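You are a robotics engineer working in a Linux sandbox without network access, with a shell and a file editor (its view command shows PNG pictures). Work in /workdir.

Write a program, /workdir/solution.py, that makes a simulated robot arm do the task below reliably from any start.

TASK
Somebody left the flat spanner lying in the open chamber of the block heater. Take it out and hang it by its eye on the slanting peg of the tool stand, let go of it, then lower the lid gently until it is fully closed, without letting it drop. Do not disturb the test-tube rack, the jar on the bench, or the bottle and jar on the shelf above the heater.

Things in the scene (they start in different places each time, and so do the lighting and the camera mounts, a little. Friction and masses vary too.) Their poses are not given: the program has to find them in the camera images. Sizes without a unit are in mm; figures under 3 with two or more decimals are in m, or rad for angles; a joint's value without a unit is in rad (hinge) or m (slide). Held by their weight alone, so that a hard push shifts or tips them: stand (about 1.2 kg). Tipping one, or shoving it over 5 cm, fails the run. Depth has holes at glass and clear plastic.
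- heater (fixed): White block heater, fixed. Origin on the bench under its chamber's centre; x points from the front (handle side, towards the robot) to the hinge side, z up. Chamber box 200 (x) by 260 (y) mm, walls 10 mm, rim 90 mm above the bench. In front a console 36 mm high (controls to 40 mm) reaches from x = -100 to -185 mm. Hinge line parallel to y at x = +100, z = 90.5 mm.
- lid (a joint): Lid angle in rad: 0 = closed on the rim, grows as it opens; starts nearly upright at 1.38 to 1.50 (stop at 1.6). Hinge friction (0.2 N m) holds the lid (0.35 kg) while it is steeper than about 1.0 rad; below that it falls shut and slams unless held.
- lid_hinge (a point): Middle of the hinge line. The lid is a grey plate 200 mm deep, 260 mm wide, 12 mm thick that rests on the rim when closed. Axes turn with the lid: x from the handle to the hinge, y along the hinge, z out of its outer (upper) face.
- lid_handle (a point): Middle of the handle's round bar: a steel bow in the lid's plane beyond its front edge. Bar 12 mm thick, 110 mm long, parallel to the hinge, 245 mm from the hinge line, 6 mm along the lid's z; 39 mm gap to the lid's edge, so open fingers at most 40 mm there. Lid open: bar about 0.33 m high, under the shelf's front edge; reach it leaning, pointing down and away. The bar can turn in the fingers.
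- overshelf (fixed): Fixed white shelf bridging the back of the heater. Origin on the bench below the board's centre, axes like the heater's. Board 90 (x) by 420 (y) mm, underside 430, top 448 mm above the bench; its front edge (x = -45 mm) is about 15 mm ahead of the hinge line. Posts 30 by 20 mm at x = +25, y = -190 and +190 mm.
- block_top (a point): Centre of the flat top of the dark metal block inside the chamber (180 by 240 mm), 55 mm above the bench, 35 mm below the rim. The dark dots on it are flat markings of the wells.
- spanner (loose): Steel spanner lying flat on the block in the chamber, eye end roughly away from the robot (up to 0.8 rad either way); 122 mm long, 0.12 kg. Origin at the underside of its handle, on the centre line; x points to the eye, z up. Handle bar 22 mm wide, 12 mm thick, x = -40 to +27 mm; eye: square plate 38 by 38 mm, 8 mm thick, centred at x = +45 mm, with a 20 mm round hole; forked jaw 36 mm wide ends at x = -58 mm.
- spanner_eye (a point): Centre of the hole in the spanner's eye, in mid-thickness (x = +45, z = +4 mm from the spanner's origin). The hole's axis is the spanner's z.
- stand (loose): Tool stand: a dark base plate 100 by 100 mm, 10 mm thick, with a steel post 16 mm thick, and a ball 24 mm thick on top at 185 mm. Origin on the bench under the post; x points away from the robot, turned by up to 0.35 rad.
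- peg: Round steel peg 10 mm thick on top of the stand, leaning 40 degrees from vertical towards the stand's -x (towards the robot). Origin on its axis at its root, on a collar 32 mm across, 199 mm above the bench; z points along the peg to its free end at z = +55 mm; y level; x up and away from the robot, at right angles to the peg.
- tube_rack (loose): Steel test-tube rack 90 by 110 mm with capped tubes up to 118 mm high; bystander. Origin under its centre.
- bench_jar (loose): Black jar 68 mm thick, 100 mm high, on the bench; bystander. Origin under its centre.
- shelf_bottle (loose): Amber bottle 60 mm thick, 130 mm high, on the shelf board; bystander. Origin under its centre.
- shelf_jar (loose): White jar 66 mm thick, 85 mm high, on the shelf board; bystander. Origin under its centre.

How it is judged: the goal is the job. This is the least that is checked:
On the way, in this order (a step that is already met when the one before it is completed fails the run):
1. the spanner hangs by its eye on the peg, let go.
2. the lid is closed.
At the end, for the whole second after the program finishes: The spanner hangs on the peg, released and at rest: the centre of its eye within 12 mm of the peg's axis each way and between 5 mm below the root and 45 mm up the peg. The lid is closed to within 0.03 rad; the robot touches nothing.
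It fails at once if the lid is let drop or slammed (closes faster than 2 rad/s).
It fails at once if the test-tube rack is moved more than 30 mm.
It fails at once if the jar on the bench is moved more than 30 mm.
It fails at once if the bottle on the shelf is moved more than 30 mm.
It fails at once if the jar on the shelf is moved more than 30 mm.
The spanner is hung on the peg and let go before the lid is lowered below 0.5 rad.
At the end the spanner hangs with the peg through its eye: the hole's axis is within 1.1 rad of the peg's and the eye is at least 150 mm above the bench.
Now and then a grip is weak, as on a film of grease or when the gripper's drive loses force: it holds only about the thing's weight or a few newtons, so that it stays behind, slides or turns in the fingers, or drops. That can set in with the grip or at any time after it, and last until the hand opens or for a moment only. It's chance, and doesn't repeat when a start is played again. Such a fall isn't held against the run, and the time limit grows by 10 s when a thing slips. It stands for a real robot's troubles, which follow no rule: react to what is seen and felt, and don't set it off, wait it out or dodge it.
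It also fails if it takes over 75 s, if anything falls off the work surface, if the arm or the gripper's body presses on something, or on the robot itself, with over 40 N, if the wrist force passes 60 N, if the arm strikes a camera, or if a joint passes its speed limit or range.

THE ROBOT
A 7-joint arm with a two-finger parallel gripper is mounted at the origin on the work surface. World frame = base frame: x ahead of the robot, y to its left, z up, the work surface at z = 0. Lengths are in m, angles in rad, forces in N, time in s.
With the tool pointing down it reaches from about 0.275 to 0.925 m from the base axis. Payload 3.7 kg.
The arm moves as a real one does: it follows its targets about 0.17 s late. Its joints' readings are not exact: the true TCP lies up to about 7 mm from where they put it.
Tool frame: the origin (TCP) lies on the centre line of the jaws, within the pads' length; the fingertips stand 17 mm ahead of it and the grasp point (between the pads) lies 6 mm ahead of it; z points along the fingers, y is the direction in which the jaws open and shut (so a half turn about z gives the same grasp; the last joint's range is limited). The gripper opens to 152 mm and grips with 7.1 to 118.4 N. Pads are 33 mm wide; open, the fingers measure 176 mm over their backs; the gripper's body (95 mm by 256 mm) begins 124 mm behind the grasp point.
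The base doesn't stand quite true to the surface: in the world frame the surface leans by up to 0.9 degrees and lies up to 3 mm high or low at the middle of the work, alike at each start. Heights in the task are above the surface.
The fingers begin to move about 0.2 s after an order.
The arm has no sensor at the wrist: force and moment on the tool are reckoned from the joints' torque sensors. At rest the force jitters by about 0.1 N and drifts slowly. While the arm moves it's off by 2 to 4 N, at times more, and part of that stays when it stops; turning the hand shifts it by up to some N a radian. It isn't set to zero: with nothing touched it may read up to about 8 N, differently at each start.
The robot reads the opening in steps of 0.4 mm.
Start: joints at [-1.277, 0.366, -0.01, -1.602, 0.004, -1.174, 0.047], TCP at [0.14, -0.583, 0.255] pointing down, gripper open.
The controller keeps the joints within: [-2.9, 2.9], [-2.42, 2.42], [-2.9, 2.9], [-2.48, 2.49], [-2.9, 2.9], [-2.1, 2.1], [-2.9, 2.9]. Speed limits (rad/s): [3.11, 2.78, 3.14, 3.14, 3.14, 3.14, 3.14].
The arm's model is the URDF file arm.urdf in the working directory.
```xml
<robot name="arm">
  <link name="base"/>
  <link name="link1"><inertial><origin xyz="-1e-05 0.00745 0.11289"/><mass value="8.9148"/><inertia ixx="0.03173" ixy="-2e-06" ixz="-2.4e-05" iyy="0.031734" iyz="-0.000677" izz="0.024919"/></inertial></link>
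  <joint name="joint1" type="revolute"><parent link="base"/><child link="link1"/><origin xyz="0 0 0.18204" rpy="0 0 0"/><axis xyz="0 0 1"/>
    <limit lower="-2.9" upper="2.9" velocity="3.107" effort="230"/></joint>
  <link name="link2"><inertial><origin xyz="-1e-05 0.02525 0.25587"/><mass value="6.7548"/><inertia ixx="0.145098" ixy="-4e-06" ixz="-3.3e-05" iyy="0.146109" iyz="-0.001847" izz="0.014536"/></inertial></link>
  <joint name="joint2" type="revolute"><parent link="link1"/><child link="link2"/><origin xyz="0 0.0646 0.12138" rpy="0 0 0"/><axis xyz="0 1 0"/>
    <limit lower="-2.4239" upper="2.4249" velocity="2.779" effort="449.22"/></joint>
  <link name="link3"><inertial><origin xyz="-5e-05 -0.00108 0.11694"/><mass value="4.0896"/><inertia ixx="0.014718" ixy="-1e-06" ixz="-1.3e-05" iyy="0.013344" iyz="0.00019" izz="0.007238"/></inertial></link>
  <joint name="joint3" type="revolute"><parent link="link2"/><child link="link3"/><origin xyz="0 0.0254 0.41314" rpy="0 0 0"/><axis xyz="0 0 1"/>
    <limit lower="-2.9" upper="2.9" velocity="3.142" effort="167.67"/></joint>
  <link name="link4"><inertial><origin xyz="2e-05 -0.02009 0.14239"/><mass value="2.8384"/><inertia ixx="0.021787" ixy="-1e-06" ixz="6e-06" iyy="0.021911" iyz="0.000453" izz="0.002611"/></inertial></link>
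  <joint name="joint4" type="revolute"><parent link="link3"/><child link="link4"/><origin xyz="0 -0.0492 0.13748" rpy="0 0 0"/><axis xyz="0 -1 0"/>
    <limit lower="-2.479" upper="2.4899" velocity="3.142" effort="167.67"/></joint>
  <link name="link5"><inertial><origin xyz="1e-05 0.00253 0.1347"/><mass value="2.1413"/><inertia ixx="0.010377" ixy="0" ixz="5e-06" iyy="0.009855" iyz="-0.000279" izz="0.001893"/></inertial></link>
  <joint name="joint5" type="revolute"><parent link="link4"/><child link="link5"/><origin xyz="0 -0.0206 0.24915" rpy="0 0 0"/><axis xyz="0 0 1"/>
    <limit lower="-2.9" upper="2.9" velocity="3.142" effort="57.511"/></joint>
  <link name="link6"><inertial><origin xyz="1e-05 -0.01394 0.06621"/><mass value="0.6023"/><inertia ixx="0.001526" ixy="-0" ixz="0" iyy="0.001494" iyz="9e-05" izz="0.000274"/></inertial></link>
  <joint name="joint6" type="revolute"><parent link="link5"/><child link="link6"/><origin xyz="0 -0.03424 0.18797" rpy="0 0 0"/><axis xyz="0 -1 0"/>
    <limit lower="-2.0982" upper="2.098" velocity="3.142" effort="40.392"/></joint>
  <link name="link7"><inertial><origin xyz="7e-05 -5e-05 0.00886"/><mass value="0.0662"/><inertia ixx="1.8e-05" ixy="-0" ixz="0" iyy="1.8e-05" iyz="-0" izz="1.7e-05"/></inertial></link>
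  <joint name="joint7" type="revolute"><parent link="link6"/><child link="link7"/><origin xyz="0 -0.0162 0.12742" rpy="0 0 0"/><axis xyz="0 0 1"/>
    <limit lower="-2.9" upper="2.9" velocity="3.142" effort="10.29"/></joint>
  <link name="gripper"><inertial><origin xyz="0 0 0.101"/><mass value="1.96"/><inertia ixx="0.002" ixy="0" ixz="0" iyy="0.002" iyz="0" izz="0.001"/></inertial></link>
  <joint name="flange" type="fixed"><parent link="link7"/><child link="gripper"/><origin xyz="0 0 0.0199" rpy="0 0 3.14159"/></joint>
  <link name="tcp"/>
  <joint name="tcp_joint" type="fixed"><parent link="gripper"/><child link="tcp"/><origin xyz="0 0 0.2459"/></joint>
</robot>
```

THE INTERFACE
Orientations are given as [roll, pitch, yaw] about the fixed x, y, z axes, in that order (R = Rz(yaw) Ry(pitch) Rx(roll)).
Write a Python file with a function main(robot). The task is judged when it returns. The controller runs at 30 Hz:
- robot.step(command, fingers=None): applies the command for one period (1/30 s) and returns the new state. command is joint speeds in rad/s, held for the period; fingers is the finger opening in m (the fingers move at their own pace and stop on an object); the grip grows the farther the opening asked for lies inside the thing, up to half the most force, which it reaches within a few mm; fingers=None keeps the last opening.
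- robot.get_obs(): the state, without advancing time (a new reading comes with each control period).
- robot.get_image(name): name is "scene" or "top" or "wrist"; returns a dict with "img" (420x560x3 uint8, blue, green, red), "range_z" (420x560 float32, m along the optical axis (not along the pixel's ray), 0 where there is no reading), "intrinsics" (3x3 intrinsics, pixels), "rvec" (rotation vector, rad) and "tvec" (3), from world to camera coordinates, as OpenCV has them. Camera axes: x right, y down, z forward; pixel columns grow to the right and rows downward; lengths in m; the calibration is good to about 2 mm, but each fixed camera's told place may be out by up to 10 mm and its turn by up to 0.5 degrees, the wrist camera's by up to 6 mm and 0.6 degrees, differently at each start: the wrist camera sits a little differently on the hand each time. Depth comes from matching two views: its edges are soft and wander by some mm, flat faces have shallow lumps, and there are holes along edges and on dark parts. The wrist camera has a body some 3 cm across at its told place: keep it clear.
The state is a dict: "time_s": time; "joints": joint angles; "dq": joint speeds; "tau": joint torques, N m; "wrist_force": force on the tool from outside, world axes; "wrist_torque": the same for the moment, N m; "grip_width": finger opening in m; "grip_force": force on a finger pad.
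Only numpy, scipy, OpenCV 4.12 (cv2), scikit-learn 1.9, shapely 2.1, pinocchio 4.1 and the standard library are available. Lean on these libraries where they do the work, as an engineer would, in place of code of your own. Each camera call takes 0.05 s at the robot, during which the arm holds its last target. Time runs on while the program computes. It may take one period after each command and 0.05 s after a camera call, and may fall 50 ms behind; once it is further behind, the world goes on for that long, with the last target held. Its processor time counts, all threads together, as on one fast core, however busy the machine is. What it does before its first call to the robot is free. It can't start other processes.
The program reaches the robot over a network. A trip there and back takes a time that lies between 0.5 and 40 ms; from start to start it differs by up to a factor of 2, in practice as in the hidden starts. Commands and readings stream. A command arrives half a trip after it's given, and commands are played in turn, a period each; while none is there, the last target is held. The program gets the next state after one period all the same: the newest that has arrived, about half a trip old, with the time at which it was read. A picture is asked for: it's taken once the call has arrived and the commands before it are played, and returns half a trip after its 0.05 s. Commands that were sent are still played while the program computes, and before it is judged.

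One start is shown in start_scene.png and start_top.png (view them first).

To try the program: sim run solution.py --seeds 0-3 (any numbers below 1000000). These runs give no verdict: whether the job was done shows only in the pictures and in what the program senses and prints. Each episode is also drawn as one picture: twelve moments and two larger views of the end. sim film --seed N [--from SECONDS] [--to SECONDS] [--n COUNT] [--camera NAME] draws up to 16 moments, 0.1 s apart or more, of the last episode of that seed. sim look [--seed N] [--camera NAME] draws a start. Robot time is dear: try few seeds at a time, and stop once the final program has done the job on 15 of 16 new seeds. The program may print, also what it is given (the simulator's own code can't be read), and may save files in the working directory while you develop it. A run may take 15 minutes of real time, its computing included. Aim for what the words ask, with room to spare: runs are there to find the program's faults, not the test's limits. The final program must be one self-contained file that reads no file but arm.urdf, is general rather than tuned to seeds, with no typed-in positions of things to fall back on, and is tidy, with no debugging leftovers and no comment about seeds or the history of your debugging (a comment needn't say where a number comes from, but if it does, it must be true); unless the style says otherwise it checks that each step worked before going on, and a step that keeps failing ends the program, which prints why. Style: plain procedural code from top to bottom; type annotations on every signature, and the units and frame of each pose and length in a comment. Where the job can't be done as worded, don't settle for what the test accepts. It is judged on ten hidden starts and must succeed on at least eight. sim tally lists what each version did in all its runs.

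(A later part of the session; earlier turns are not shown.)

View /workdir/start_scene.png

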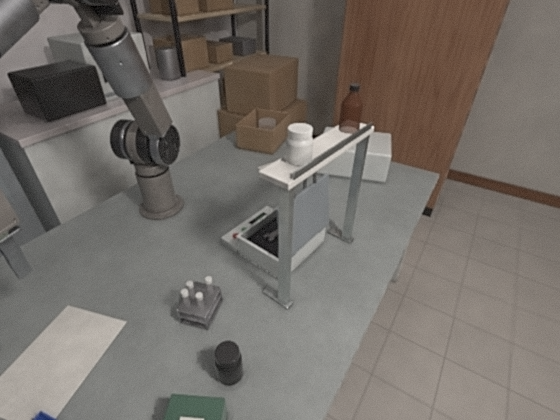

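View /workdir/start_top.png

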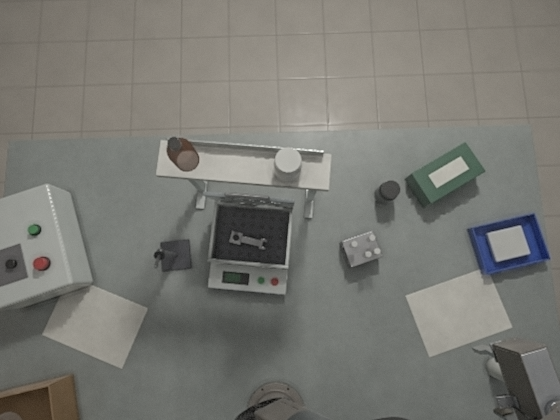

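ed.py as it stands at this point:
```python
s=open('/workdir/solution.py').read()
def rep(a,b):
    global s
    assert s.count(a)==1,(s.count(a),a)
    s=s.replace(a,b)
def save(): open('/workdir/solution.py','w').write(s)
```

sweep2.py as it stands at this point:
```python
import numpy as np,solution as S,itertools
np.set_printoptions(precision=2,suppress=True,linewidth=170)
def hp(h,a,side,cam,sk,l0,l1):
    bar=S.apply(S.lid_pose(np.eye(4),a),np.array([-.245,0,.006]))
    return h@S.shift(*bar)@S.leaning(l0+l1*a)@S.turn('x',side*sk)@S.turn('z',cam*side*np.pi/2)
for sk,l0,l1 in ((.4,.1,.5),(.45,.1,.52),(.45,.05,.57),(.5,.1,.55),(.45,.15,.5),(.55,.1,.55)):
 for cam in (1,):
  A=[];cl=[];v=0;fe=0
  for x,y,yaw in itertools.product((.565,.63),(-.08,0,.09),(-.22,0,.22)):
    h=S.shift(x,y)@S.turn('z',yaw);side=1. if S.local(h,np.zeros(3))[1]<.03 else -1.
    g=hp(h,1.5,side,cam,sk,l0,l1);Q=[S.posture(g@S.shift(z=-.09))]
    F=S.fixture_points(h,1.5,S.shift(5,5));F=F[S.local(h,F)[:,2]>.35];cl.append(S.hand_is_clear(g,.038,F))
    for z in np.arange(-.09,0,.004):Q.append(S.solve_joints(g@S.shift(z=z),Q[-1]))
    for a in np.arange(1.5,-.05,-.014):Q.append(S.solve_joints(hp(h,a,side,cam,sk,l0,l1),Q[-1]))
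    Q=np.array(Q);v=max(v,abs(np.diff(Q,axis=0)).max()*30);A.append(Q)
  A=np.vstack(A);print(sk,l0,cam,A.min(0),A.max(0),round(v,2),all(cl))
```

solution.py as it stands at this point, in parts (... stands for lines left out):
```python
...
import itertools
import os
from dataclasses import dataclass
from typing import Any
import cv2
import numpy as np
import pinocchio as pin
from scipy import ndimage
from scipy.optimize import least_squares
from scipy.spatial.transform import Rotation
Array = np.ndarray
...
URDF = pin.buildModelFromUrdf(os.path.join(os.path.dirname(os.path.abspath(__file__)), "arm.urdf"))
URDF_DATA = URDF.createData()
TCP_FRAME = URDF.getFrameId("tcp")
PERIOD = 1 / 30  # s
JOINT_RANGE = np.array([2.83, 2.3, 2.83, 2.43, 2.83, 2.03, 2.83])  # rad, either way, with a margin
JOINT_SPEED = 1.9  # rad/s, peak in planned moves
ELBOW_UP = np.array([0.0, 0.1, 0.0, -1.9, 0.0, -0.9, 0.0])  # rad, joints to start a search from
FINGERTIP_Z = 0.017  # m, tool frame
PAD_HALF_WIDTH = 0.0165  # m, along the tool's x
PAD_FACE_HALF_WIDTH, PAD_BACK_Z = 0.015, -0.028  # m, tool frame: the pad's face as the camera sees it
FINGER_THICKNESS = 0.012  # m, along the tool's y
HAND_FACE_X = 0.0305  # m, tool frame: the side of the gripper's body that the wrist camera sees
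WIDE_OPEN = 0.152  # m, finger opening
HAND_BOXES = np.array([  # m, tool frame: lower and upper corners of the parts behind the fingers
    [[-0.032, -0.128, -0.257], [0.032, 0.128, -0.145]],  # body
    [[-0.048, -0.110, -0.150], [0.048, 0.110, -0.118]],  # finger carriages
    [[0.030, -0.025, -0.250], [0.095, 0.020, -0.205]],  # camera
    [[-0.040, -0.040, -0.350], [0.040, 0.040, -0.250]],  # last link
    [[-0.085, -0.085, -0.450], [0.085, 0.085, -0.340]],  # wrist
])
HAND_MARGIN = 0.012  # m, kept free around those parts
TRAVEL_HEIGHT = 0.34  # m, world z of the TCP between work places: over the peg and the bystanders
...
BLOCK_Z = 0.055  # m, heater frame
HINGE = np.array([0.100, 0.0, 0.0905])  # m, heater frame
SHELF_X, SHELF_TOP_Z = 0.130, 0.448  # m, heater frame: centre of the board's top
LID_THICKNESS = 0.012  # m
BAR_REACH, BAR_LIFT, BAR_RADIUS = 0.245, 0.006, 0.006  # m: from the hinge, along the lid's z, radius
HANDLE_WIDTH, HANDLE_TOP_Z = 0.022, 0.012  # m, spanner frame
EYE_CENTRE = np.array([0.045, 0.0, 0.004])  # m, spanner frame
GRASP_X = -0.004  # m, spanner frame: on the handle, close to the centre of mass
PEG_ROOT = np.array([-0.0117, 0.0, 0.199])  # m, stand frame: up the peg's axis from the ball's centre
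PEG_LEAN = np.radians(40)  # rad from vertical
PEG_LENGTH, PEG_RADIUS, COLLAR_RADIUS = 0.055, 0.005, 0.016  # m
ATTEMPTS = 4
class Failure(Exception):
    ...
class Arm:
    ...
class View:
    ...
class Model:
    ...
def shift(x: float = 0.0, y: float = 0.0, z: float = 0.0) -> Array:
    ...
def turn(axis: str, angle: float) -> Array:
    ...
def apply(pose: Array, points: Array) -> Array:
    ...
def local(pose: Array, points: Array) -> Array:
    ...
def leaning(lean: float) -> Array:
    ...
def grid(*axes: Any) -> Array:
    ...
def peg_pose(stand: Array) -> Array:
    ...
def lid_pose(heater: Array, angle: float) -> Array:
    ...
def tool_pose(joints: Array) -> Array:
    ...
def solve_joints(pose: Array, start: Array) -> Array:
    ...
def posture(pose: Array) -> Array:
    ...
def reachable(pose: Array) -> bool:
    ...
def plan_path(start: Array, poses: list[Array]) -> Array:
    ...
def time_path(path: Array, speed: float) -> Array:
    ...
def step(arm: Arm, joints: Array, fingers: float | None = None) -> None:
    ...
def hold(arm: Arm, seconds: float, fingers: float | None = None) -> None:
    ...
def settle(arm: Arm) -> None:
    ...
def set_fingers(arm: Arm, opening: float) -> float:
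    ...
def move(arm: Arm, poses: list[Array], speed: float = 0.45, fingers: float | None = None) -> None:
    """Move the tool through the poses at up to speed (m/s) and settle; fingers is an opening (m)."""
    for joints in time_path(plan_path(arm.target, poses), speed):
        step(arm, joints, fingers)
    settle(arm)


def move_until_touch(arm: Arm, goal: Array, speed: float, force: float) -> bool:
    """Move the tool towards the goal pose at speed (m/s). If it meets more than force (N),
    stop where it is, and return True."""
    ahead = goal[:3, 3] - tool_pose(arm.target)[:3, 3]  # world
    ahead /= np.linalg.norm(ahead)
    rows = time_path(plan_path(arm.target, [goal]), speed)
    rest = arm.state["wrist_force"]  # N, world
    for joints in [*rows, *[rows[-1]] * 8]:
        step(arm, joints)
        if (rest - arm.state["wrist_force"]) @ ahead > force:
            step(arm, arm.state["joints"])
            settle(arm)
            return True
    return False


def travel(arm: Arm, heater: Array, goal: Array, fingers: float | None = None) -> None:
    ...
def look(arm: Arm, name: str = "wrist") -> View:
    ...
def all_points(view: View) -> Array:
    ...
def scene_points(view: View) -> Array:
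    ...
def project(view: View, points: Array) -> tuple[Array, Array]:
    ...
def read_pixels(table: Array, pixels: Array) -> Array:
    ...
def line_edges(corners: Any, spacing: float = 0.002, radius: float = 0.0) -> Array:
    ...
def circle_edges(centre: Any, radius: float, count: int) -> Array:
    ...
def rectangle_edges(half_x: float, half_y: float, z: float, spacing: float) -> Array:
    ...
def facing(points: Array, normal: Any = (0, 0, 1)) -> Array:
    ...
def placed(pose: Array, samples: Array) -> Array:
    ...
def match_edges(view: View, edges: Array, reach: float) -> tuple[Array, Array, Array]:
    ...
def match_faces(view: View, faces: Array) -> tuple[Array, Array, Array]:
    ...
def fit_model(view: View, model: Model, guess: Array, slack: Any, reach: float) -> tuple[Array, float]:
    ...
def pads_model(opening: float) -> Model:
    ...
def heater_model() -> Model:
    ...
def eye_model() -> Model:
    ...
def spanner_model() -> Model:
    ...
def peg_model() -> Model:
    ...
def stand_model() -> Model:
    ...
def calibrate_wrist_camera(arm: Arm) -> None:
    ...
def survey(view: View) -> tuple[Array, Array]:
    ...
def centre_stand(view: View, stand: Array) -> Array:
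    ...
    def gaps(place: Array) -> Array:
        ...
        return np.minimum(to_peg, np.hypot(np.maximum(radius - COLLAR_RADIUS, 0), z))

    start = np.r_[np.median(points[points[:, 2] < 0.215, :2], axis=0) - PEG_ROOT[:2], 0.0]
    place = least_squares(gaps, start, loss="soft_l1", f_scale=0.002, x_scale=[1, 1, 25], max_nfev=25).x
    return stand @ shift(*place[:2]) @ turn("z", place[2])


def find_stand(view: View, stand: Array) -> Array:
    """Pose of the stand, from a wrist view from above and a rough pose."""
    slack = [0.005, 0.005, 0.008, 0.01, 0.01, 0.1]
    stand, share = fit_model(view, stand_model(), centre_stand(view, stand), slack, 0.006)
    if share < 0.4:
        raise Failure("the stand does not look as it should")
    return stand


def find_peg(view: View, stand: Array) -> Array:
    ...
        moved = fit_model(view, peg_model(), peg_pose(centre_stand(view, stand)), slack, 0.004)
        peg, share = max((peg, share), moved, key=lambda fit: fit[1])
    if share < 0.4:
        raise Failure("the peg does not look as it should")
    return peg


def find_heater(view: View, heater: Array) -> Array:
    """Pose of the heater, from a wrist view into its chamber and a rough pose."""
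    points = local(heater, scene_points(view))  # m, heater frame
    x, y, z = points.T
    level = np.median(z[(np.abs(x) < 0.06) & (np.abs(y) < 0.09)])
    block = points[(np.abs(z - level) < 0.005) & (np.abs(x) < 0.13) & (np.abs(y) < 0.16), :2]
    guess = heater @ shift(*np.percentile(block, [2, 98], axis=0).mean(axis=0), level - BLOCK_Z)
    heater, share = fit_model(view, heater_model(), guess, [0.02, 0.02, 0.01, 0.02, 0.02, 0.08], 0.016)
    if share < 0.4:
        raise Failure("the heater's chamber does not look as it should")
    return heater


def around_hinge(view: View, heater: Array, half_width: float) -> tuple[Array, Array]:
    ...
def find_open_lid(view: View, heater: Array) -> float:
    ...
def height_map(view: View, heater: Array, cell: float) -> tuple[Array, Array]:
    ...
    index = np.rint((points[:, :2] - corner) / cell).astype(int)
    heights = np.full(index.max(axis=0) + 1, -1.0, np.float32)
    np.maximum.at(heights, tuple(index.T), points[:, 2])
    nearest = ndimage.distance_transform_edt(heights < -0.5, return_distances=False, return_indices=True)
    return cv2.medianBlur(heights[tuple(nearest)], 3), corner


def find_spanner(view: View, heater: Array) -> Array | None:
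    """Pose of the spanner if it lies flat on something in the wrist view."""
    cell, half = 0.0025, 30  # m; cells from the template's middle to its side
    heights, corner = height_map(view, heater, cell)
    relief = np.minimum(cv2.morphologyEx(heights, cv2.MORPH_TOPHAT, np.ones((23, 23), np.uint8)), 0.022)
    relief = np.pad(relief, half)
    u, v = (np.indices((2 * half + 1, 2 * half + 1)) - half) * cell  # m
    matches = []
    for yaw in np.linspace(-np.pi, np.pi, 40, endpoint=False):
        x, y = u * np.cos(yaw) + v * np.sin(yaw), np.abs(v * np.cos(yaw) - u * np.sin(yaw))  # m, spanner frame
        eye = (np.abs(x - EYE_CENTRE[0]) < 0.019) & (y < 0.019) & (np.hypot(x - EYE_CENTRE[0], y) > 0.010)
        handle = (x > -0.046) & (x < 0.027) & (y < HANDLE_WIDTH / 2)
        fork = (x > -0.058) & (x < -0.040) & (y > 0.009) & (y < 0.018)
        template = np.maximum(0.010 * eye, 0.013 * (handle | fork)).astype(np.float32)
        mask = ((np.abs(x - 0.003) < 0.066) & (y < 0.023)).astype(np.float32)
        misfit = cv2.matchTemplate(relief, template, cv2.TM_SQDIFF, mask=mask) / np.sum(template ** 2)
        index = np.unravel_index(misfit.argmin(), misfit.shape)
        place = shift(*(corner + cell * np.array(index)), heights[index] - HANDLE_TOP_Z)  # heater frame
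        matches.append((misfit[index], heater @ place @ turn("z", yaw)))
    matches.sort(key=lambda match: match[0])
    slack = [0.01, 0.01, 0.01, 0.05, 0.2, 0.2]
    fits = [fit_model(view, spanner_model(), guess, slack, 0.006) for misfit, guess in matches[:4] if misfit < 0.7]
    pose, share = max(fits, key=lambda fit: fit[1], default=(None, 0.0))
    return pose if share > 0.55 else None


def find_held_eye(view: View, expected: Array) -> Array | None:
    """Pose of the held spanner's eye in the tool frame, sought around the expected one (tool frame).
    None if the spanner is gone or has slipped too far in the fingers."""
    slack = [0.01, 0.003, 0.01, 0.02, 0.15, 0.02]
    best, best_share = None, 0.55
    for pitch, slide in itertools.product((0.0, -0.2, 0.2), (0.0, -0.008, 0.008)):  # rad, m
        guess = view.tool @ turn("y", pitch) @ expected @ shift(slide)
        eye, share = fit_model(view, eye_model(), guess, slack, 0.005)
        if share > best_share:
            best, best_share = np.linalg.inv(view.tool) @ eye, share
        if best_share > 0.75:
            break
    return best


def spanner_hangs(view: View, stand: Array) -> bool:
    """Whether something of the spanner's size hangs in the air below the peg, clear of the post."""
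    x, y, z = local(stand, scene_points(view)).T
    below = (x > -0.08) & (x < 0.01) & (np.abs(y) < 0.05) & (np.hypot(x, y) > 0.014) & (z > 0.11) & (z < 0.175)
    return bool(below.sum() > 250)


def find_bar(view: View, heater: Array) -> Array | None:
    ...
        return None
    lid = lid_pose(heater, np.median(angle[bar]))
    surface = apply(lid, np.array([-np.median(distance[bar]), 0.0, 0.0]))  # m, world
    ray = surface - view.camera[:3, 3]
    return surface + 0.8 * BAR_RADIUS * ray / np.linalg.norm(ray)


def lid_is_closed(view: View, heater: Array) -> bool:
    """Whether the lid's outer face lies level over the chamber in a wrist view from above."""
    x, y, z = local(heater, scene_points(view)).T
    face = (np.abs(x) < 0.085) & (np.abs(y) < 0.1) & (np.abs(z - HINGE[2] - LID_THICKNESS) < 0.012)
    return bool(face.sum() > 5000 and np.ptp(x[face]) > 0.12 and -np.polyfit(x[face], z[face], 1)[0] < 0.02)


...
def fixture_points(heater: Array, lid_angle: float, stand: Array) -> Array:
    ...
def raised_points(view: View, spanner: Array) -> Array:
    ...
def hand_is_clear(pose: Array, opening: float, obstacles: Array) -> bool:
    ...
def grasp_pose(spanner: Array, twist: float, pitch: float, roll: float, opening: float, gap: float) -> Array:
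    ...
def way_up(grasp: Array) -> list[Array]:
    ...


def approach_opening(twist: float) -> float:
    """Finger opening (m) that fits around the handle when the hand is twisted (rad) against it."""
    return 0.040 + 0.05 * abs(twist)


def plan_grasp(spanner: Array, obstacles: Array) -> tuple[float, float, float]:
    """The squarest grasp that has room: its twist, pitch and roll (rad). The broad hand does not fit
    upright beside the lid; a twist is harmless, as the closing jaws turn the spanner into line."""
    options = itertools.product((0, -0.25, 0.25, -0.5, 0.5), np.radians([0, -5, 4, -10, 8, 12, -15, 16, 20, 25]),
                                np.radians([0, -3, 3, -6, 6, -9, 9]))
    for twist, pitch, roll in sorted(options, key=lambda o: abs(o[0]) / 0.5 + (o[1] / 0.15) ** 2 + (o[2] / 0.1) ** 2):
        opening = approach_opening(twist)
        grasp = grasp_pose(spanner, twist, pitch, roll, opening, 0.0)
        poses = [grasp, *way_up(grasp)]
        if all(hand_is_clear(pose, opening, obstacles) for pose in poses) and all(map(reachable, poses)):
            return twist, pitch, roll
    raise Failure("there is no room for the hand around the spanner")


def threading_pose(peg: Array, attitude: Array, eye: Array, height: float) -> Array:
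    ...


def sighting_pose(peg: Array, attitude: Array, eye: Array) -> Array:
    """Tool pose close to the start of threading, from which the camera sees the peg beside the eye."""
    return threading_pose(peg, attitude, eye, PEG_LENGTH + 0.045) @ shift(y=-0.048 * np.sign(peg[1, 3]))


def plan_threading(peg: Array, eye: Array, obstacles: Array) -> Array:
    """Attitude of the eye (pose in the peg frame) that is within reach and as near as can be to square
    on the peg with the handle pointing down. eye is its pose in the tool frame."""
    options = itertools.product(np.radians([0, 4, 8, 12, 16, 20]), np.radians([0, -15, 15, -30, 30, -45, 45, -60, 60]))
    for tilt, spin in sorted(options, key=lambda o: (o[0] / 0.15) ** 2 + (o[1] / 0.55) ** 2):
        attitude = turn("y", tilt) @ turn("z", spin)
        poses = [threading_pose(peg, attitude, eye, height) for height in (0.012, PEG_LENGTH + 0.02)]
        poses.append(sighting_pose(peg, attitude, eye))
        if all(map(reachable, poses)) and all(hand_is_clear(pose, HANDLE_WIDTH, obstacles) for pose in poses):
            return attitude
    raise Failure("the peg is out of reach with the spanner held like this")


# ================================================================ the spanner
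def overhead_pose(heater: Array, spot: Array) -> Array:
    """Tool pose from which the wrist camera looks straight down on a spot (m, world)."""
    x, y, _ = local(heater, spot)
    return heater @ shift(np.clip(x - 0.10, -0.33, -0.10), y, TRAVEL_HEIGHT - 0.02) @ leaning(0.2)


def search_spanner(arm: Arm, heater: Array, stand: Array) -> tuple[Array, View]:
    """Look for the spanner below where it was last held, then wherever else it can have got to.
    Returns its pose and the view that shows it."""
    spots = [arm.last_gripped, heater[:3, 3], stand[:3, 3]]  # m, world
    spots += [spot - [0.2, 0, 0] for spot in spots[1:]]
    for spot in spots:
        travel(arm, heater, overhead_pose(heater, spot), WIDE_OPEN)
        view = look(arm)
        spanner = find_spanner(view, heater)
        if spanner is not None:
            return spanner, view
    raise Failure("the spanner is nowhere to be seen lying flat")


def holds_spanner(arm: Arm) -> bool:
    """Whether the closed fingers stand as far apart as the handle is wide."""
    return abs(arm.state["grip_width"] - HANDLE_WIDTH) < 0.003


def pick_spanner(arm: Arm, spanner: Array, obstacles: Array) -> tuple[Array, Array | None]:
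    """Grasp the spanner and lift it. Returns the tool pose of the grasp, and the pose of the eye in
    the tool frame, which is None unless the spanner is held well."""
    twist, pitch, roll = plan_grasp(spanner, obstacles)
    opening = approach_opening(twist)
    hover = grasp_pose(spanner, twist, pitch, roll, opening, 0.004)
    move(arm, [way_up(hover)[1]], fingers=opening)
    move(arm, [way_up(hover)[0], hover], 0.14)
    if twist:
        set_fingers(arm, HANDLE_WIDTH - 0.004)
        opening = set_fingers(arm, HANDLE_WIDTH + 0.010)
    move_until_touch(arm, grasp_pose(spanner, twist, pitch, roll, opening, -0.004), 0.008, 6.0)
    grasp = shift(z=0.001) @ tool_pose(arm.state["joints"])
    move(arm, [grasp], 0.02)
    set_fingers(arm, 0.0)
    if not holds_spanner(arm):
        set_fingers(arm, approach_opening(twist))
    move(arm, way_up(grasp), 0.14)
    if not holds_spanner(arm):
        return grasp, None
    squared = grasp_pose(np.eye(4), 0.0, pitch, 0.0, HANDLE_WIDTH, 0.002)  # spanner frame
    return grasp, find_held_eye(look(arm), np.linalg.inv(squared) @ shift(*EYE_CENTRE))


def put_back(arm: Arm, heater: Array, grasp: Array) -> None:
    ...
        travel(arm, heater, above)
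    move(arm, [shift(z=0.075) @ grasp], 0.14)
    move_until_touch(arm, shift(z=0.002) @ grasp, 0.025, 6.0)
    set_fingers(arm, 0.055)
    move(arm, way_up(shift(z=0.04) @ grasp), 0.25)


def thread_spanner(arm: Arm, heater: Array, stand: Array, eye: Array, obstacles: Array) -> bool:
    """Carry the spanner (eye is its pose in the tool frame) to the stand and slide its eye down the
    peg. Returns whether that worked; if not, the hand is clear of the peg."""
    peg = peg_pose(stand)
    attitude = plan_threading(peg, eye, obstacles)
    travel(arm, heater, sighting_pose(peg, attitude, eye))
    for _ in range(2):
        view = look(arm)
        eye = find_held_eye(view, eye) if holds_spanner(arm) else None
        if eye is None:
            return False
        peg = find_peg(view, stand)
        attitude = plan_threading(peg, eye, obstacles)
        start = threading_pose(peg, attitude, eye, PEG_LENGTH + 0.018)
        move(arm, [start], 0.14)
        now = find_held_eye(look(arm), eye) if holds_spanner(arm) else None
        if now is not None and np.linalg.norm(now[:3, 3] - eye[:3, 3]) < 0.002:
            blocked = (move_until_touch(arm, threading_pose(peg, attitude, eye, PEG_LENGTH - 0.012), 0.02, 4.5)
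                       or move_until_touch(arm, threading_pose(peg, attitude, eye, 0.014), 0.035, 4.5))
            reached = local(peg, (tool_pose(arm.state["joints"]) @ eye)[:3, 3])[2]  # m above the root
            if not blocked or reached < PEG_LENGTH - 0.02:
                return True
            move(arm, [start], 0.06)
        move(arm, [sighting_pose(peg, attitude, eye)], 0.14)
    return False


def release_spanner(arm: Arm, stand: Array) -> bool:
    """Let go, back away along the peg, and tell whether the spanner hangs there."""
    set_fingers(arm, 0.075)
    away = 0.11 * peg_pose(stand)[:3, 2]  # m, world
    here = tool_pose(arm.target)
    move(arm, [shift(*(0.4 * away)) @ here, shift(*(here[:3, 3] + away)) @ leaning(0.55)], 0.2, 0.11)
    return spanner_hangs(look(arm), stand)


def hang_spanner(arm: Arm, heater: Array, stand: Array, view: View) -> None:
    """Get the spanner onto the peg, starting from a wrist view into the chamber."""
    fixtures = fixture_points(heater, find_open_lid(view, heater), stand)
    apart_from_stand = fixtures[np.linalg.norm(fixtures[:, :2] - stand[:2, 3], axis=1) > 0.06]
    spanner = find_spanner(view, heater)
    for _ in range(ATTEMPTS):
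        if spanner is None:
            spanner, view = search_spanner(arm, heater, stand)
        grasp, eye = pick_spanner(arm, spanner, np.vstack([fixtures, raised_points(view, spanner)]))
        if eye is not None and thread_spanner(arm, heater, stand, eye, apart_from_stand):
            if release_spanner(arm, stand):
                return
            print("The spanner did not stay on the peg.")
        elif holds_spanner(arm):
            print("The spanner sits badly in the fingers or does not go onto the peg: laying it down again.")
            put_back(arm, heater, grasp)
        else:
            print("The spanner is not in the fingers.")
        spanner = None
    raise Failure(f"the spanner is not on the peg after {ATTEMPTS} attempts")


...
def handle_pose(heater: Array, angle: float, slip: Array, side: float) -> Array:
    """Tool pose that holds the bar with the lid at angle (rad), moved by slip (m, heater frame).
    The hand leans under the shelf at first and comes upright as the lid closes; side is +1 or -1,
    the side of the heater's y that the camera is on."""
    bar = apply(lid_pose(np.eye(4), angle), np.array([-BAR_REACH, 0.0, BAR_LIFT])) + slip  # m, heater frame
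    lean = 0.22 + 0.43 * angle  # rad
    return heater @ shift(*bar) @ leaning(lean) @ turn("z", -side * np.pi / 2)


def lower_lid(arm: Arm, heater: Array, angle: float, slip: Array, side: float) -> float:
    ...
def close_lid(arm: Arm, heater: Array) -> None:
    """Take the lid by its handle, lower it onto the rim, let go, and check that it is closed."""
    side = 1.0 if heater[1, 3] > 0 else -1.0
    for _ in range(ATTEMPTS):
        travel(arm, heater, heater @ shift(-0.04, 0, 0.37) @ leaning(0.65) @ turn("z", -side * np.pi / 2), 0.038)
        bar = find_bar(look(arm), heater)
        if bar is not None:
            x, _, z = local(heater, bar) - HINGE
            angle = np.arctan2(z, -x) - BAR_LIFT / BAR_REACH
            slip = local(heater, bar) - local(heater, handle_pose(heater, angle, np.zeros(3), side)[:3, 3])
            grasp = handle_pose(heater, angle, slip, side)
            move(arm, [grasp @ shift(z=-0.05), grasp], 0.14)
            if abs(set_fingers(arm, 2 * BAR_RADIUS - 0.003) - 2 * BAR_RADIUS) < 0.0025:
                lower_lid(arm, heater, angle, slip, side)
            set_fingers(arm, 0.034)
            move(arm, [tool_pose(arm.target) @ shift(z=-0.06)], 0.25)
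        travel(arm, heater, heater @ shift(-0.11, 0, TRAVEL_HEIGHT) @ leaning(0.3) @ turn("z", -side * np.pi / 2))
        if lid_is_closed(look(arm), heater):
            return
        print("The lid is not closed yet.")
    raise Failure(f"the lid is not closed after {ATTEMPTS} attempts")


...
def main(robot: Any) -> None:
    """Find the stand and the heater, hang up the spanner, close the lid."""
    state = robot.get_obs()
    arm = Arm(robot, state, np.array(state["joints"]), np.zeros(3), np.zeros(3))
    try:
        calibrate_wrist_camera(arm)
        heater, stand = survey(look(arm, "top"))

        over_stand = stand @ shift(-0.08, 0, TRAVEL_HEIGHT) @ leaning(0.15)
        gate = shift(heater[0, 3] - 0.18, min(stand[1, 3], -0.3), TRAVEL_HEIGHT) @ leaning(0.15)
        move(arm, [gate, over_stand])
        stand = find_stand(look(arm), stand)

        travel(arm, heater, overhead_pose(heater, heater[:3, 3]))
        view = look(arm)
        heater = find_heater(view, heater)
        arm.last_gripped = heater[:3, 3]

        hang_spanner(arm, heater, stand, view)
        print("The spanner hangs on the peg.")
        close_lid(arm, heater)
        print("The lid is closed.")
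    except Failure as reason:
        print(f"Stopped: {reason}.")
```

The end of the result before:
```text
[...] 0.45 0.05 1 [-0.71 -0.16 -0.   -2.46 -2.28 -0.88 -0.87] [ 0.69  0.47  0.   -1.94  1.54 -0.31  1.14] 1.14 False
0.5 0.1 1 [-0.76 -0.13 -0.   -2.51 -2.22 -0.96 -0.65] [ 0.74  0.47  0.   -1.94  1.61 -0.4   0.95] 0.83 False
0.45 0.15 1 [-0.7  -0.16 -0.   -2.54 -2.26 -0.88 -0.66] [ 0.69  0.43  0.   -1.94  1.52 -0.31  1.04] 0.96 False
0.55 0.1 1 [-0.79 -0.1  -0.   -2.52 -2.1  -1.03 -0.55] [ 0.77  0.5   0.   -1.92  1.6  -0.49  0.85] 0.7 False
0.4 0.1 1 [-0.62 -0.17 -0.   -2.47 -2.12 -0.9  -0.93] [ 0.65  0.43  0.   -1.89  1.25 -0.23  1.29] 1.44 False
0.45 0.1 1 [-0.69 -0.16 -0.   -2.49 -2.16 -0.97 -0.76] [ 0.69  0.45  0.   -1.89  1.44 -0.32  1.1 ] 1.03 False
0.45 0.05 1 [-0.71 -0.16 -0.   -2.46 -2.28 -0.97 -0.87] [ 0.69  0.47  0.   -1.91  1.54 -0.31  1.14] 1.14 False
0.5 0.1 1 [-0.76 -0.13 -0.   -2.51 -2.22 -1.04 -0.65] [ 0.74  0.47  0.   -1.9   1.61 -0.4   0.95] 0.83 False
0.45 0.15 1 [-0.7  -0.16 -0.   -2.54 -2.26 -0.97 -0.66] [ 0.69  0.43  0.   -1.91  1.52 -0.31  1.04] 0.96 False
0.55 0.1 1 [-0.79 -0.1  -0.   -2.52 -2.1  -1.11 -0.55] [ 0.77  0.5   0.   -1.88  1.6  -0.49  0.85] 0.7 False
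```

```bash
cd /workdir; sed -i 's/in ((.4,.1,.5),.*)):/in ((.3,.25,.42),(.35,.3,.4),(.4,.3,.42),(.4,.4,.38),(.45,.35,.4)):/; s/for cam in (1,)/for cam in (1,-1)/; s/np.zeros(3))\[1\]<.03 /np.zeros(3))[1]>0 /' sweep2.py; python3 sweep2.py
```

```text
0.3 0.25 1 [-0.68 -0.09 -0.   -2.48 -1.65 -1.09 -0.48] [ 0.74  0.44  0.   -1.79  1.22 -0.46  0.67] 0.66 True
0.3 0.25 -1 [-0.68 -0.09 -0.   -2.48 -1.65 -1.09 -3.57] [ 0.74  0.44  0.   -1.79  1.22 -0.46  3.4 ] 0.66 True
0.35 0.3 1 [-0.71 -0.06 -0.   -2.51 -1.66 -1.16 -0.24] [ 0.78  0.46  0.   -1.77  1.27 -0.5   0.49] 0.53 True
0.35 0.3 -1 [-0.71 -0.06 -0.   -2.51 -1.66 -1.16 -3.38] [ 0.78  0.46  0.   -1.77  1.27 -0.5   3.36] 0.53 True
0.4 0.3 1 [-0.74 -0.02 -0.   -2.5  -1.69 -1.22 -0.19] [ 0.8   0.49  0.   -1.75  1.32 -0.55  0.44] 0.47 True
0.4 0.3 -1 [-0.74 -0.02 -0.   -2.5  -1.69 -1.22 -3.33] [ 0.8   0.49  0.   -1.75  1.32 -0.55  3.43] 0.47 True
0.4 0.4 1 [-0.77 -0.02 -0.   -2.58 -1.8  -1.22 -0.2 ] [ 0.84  0.48  0.   -1.78  1.4  -0.53  0.51] 0.42 True
0.4 0.4 -1 [-0.77 -0.02 -0.   -2.58 -1.8  -1.22 -3.08] [ 0.84  0.48  0.   -1.78  1.4  -0.53  3.34] 0.42 True
0.45 0.35 1 [-0.77  0.02 -0.   -2.53 -1.68 -1.28 -0.16] [ 0.83  0.51  0.   -1.73  1.35 -0.6   0.43] 0.39 True
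0.45 0.35 -1 [-0.77  0.02 -0.   -2.53 -1.68 -1.28 -3.2 ] [ 0.83  0.51  0.   -1.73  1.35 -0.6   3.4 ] 0.39 True
```

```bash
cd /workdir; sed -i 's/in ((.3,.25,.42),.*)):/in ((.35,.2,.46),):/; s/for cam in (1,-1)/for cam in (1,)/' sweep2.py; for t in -.03 0 .03; do sed "s/np.zeros(3))\[1\]>0 /np.zeros(3))[1]>$t /" sweep2.py > t.py; python3 t.py; done
python3 - <<'E'
from ed import *
rep('''    The hand leans under the shelf at first and comes upright as the lid closes; side is +1 or -1,
    the side of the heater's y that the camera is on."""''','''    The hand leans under the shelf at first and comes upright as the lid closes. It also leans along
    the bar, to the side given as +1 or -1, which keeps the wrist from straightening out."""''')
rep('''    lean = 0.22 + 0.43 * angle  # rad
    return heater @ shift(*bar) @ leaning(lean) @ turn("z", -side * np.pi / 2)''','''    return heater @ shift(*bar) @ leaning(0.2 + 0.46 * angle) @ turn("x", side * 0.35) @ turn("z", side * np.pi / 2)''')
rep("side = 1.0 if heater[1, 3] > 0 else -1.0","side = 1.0 if local(heater, np.zeros(3))[1] > 0 else -1.0  # takes the wrist away from the robot's base")
rep('''heater @ shift(-0.04, 0, 0.37) @ leaning(0.65) @ turn("z", -side * np.pi / 2), 0.038)''','''handle_pose(heater, 1.45, np.zeros(3), side) @ shift(z=-0.11), 0.038)''')
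rep('''leaning(0.3) @ turn("z", -side * np.pi / 2))''','''leaning(0.3) @ turn("z", side * np.pi / 2))''')
save()
E
cat > dev.py <<'E'
import sys;sys.path.insert(0,'/workdir')
import pickle,time,numpy as np,solution as S
np.set_printoptions(precision=4,suppress=True,linewidth=170)
VERB=True
def main(robot,fault=None):
    log=[];fits=[];views=[];tag=['']
    st=S.step
    def step(arm,j,f=None):
        if fault: f=fault(arm,tag[0],f)
        st(arm,j,f);log.append((tag[0],arm.target.copy(),arm.state))
    S.step=step
    lk=S.look
    def look(arm,name='wrist'):
        v=lk(arm,name);views.append((tag[0],arm.state['time_s'],v));return v
    S.look=look
    ft=S.fit_model
    def fit(view,model,guess,slack,reach):
        p,s=ft(view,model,guess,slack,reach);fits.append((len(views)-1,model,p,s));return p,s
    S.fit_model=fit
    def T():return round(log[-1][2]['time_s'],1) if log else 0
    H={}
    def wrap(n,show):
        f=getattr(S,n)
        def g(*a):
            old=tag[0]
            if show is None:tag[0]=n
            r=f(*a);H[n]=r
            if show:print(T(),n,show(r,a))
            return r
        setattr(S,n,g)
    yaw=lambda p:round(np.arctan2(p[1,0],p[0,0]),2)
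    sh=lambda:round(fits[-1][3],2)
    for n in ('pick_spanner','thread_spanner','release_spanner','close_lid','lower_lid','put_back','search_spanner'):wrap(n,None)
    wrap('find_stand',lambda r,a:(r[:3,3],yaw(r),sh()))
    wrap('find_heater',lambda r,a:(r[:3,3],yaw(r),sh()))
    wrap('find_spanner',lambda r,a:None if r is None else (S.local(a[1],r[:3,3]),yaw(np.linalg.inv(a[1])@r),[round(f[3],2) for f in fits[-4:]]))
    wrap('plan_grasp',lambda r,a:(r[0],np.degrees(r[1:])))
    wrap('find_held_eye',lambda r,a:None if r is None else (r[:3,3]*1000,round(np.degrees(np.arctan2(r[2,0],r[0,0])),1),sh()))
    wrap('find_peg',lambda r,a:(S.local(S.peg_pose(a[1]),r[:3,3])*1000,sh()))
    wrap('plan_threading',lambda r,a:np.degrees([np.arctan2(r[0,2],r[2,2]),np.arctan2(r[1,0],r[1,1])]))
    wrap('move_until_touch',lambda r,a:(r,(S.tool_pose(a[0].state['joints'])[:3,3]-a[1][:3,3])*1000))
    wrap('find_bar',lambda r,a:None if r is None else (lambda b:(round(np.hypot(b[0],b[2]),4),round(np.arctan2(b[2],-b[0])-.0245,3)))(S.local(a[1],r)-S.HINGE))
    wrap('lower_lid',lambda r,a:round(r,3))
    wrap('spanner_hangs',lambda r,a:r)
    wrap('lid_is_closed',lambda r,a:r)
    try:S.main(robot)
    finally:
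        k=int(H['find_heater'][0,3]*1e3) if 'find_heater' in H else 0
        name=f"/workdir/data/r_{int(time.time())%100000}_{k}.pkl";print(name)
        for t,_,v in views:v.points=v.points.astype('f4');v.image=v.image.astype('f2')
        pickle.dump(dict(log=log,fits=fits,views=views,H={k:v for k,v in H.items() if k!='search_spanner'}),open(name,'wb'))
E
sim run dev.py --seeds 0-1
```

```text
0.35 0.2 1 [-0.71 -0.05 -0.   -2.38 -1.53 -1.16 -0.49] [ 0.74  0.48  0.   -1.76  1.27 -0.61  0.76] 0.53 True
0.35 0.2 1 [-0.71 -0.05 -0.   -2.43 -1.63 -1.16 -0.54] [ 0.74  0.48  0.   -1.76  1.25 -0.54  0.7 ] 0.6 True
0.35 0.2 1 [-0.71 -0.05 -0.   -2.43 -1.63 -1.16 -0.54] [ 0.74  0.48  0.   -1.76  1.25 -0.54  0.7 ] 0.6 True
seed 0: ran (28.72 s, 0.25 s of it while the program computed)
  peaks (forces smoothed over 0.04 s; joint_speed as a share of its limit): {'wrist_N': 39.58, 'joint_speed': 0.59}
  printed:
    2.1 find_stand (array([ 0.4832, -0.3009,  0.001 ]), np.float64(0.08), 0.85)
    4.1 find_heater (array([ 0.5946, -0.0394, -0.0032]), np.float64(-0.19), 0.89)
    4.1 find_spanner (array([-0.015 ,  0.0042,  0.0551]), np.float64(1.08), [0.98, 0.64, 0.98, 0.7])
    4.1 plan_grasp (-0.5, array([12.,  0.]))
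    9.7 move_until_touch (True, array([0.3776, 0.1847, 5.6333]))
    12.3 find_held_eye (array([40.5543,  0.4047, 25.9703]), np.float64(12.7), 0.99)
    12.3 plan_threading [0. 0.]
    14.9 find_held_eye (array([40.0619,  0.3423, 26.8199]), np.float64(13.1), 0.96)
    14.9 find_peg (array([-0.0031, -0.7326, -1.2995]), 0.75)
    14.9 plan_threading [0. 0.]
    16.1 find_held_eye (array([40.4691,  0.0768, 26.9273]), np.float64(12.6), 0.83)
    18.2 move_until_touch (False, array([ 0.0577, -0.4968,  0.4789]))
    19.6 move_until_touch (False, array([ 0.075 , -0.5376,  0.5429]))
    22.1 spanner_hangs True
    The spanner hangs on the peg.
    24.7 find_bar (np.float64(0.2469), np.float64(1.39))
    Stopped: the lid does not move freely.
    /workdir/data/r_19905_594.pkl
seed 1: ran (30.39 s, 0.29 s of it while the program computed)
  peaks (forces smoothed over 0.04 s; joint_speed as a share of its limit): {'wrist_N': 55.83, 'joint_speed': 0.54}
  printed:
    2.0 find_stand (array([ 0.5084, -0.3244,  0.0012]), np.float64(0.31), 0.61)
    3.9 find_heater (array([ 0.5897,  0.0677, -0.003 ]), np.float64(0.18), 0.87)
    3.9 find_spanner (array([-0.0239, -0.0098,  0.0551]), np.float64(0.82), [1.0, 0.99, 0.6, 0.62])
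    3.9 plan_grasp (-0.25, array([4., 0.]))
    9.6 move_until_touch (True, array([ 0.671 , -0.2632,  4.4156]))
    12.2 find_held_eye (array([47.983 , -0.3247, 18.4039]), np.float64(3.8), 0.9)
    12.2 plan_threading [0. 0.]
    14.9 find_held_eye (array([47.9146,  0.0468, 18.8351]), np.float64(4.9), 0.89)
    14.9 find_peg (array([-0.1579, -0.388 ,  0.6966]), 0.77)
    14.9 plan_threading [0. 0.]
    16.0 find_held_eye (array([48.3219, -0.2669, 18.2719]), np.float64(5.0), 0.87)
    18.2 move_until_touch (False, array([ 0.4072, -0.2476,  0.6132]))
    19.6 move_until_touch (False, array([ 0.4222, -0.2828,  0.6796]))
    21.9 spanner_hangs True
    The spanner hangs on the peg.
    24.4 find_bar (np.float64(0.2464), np.float64(1.474))
    Stopped: the lid does not move freely.
    /workdir/data/r_19907_589.pkl
seed 0 drawn, picture: /workdir/pics/film_12_0.png
seed 1 drawn, picture: /workdir/pics/film_12_1.png
2 run
```

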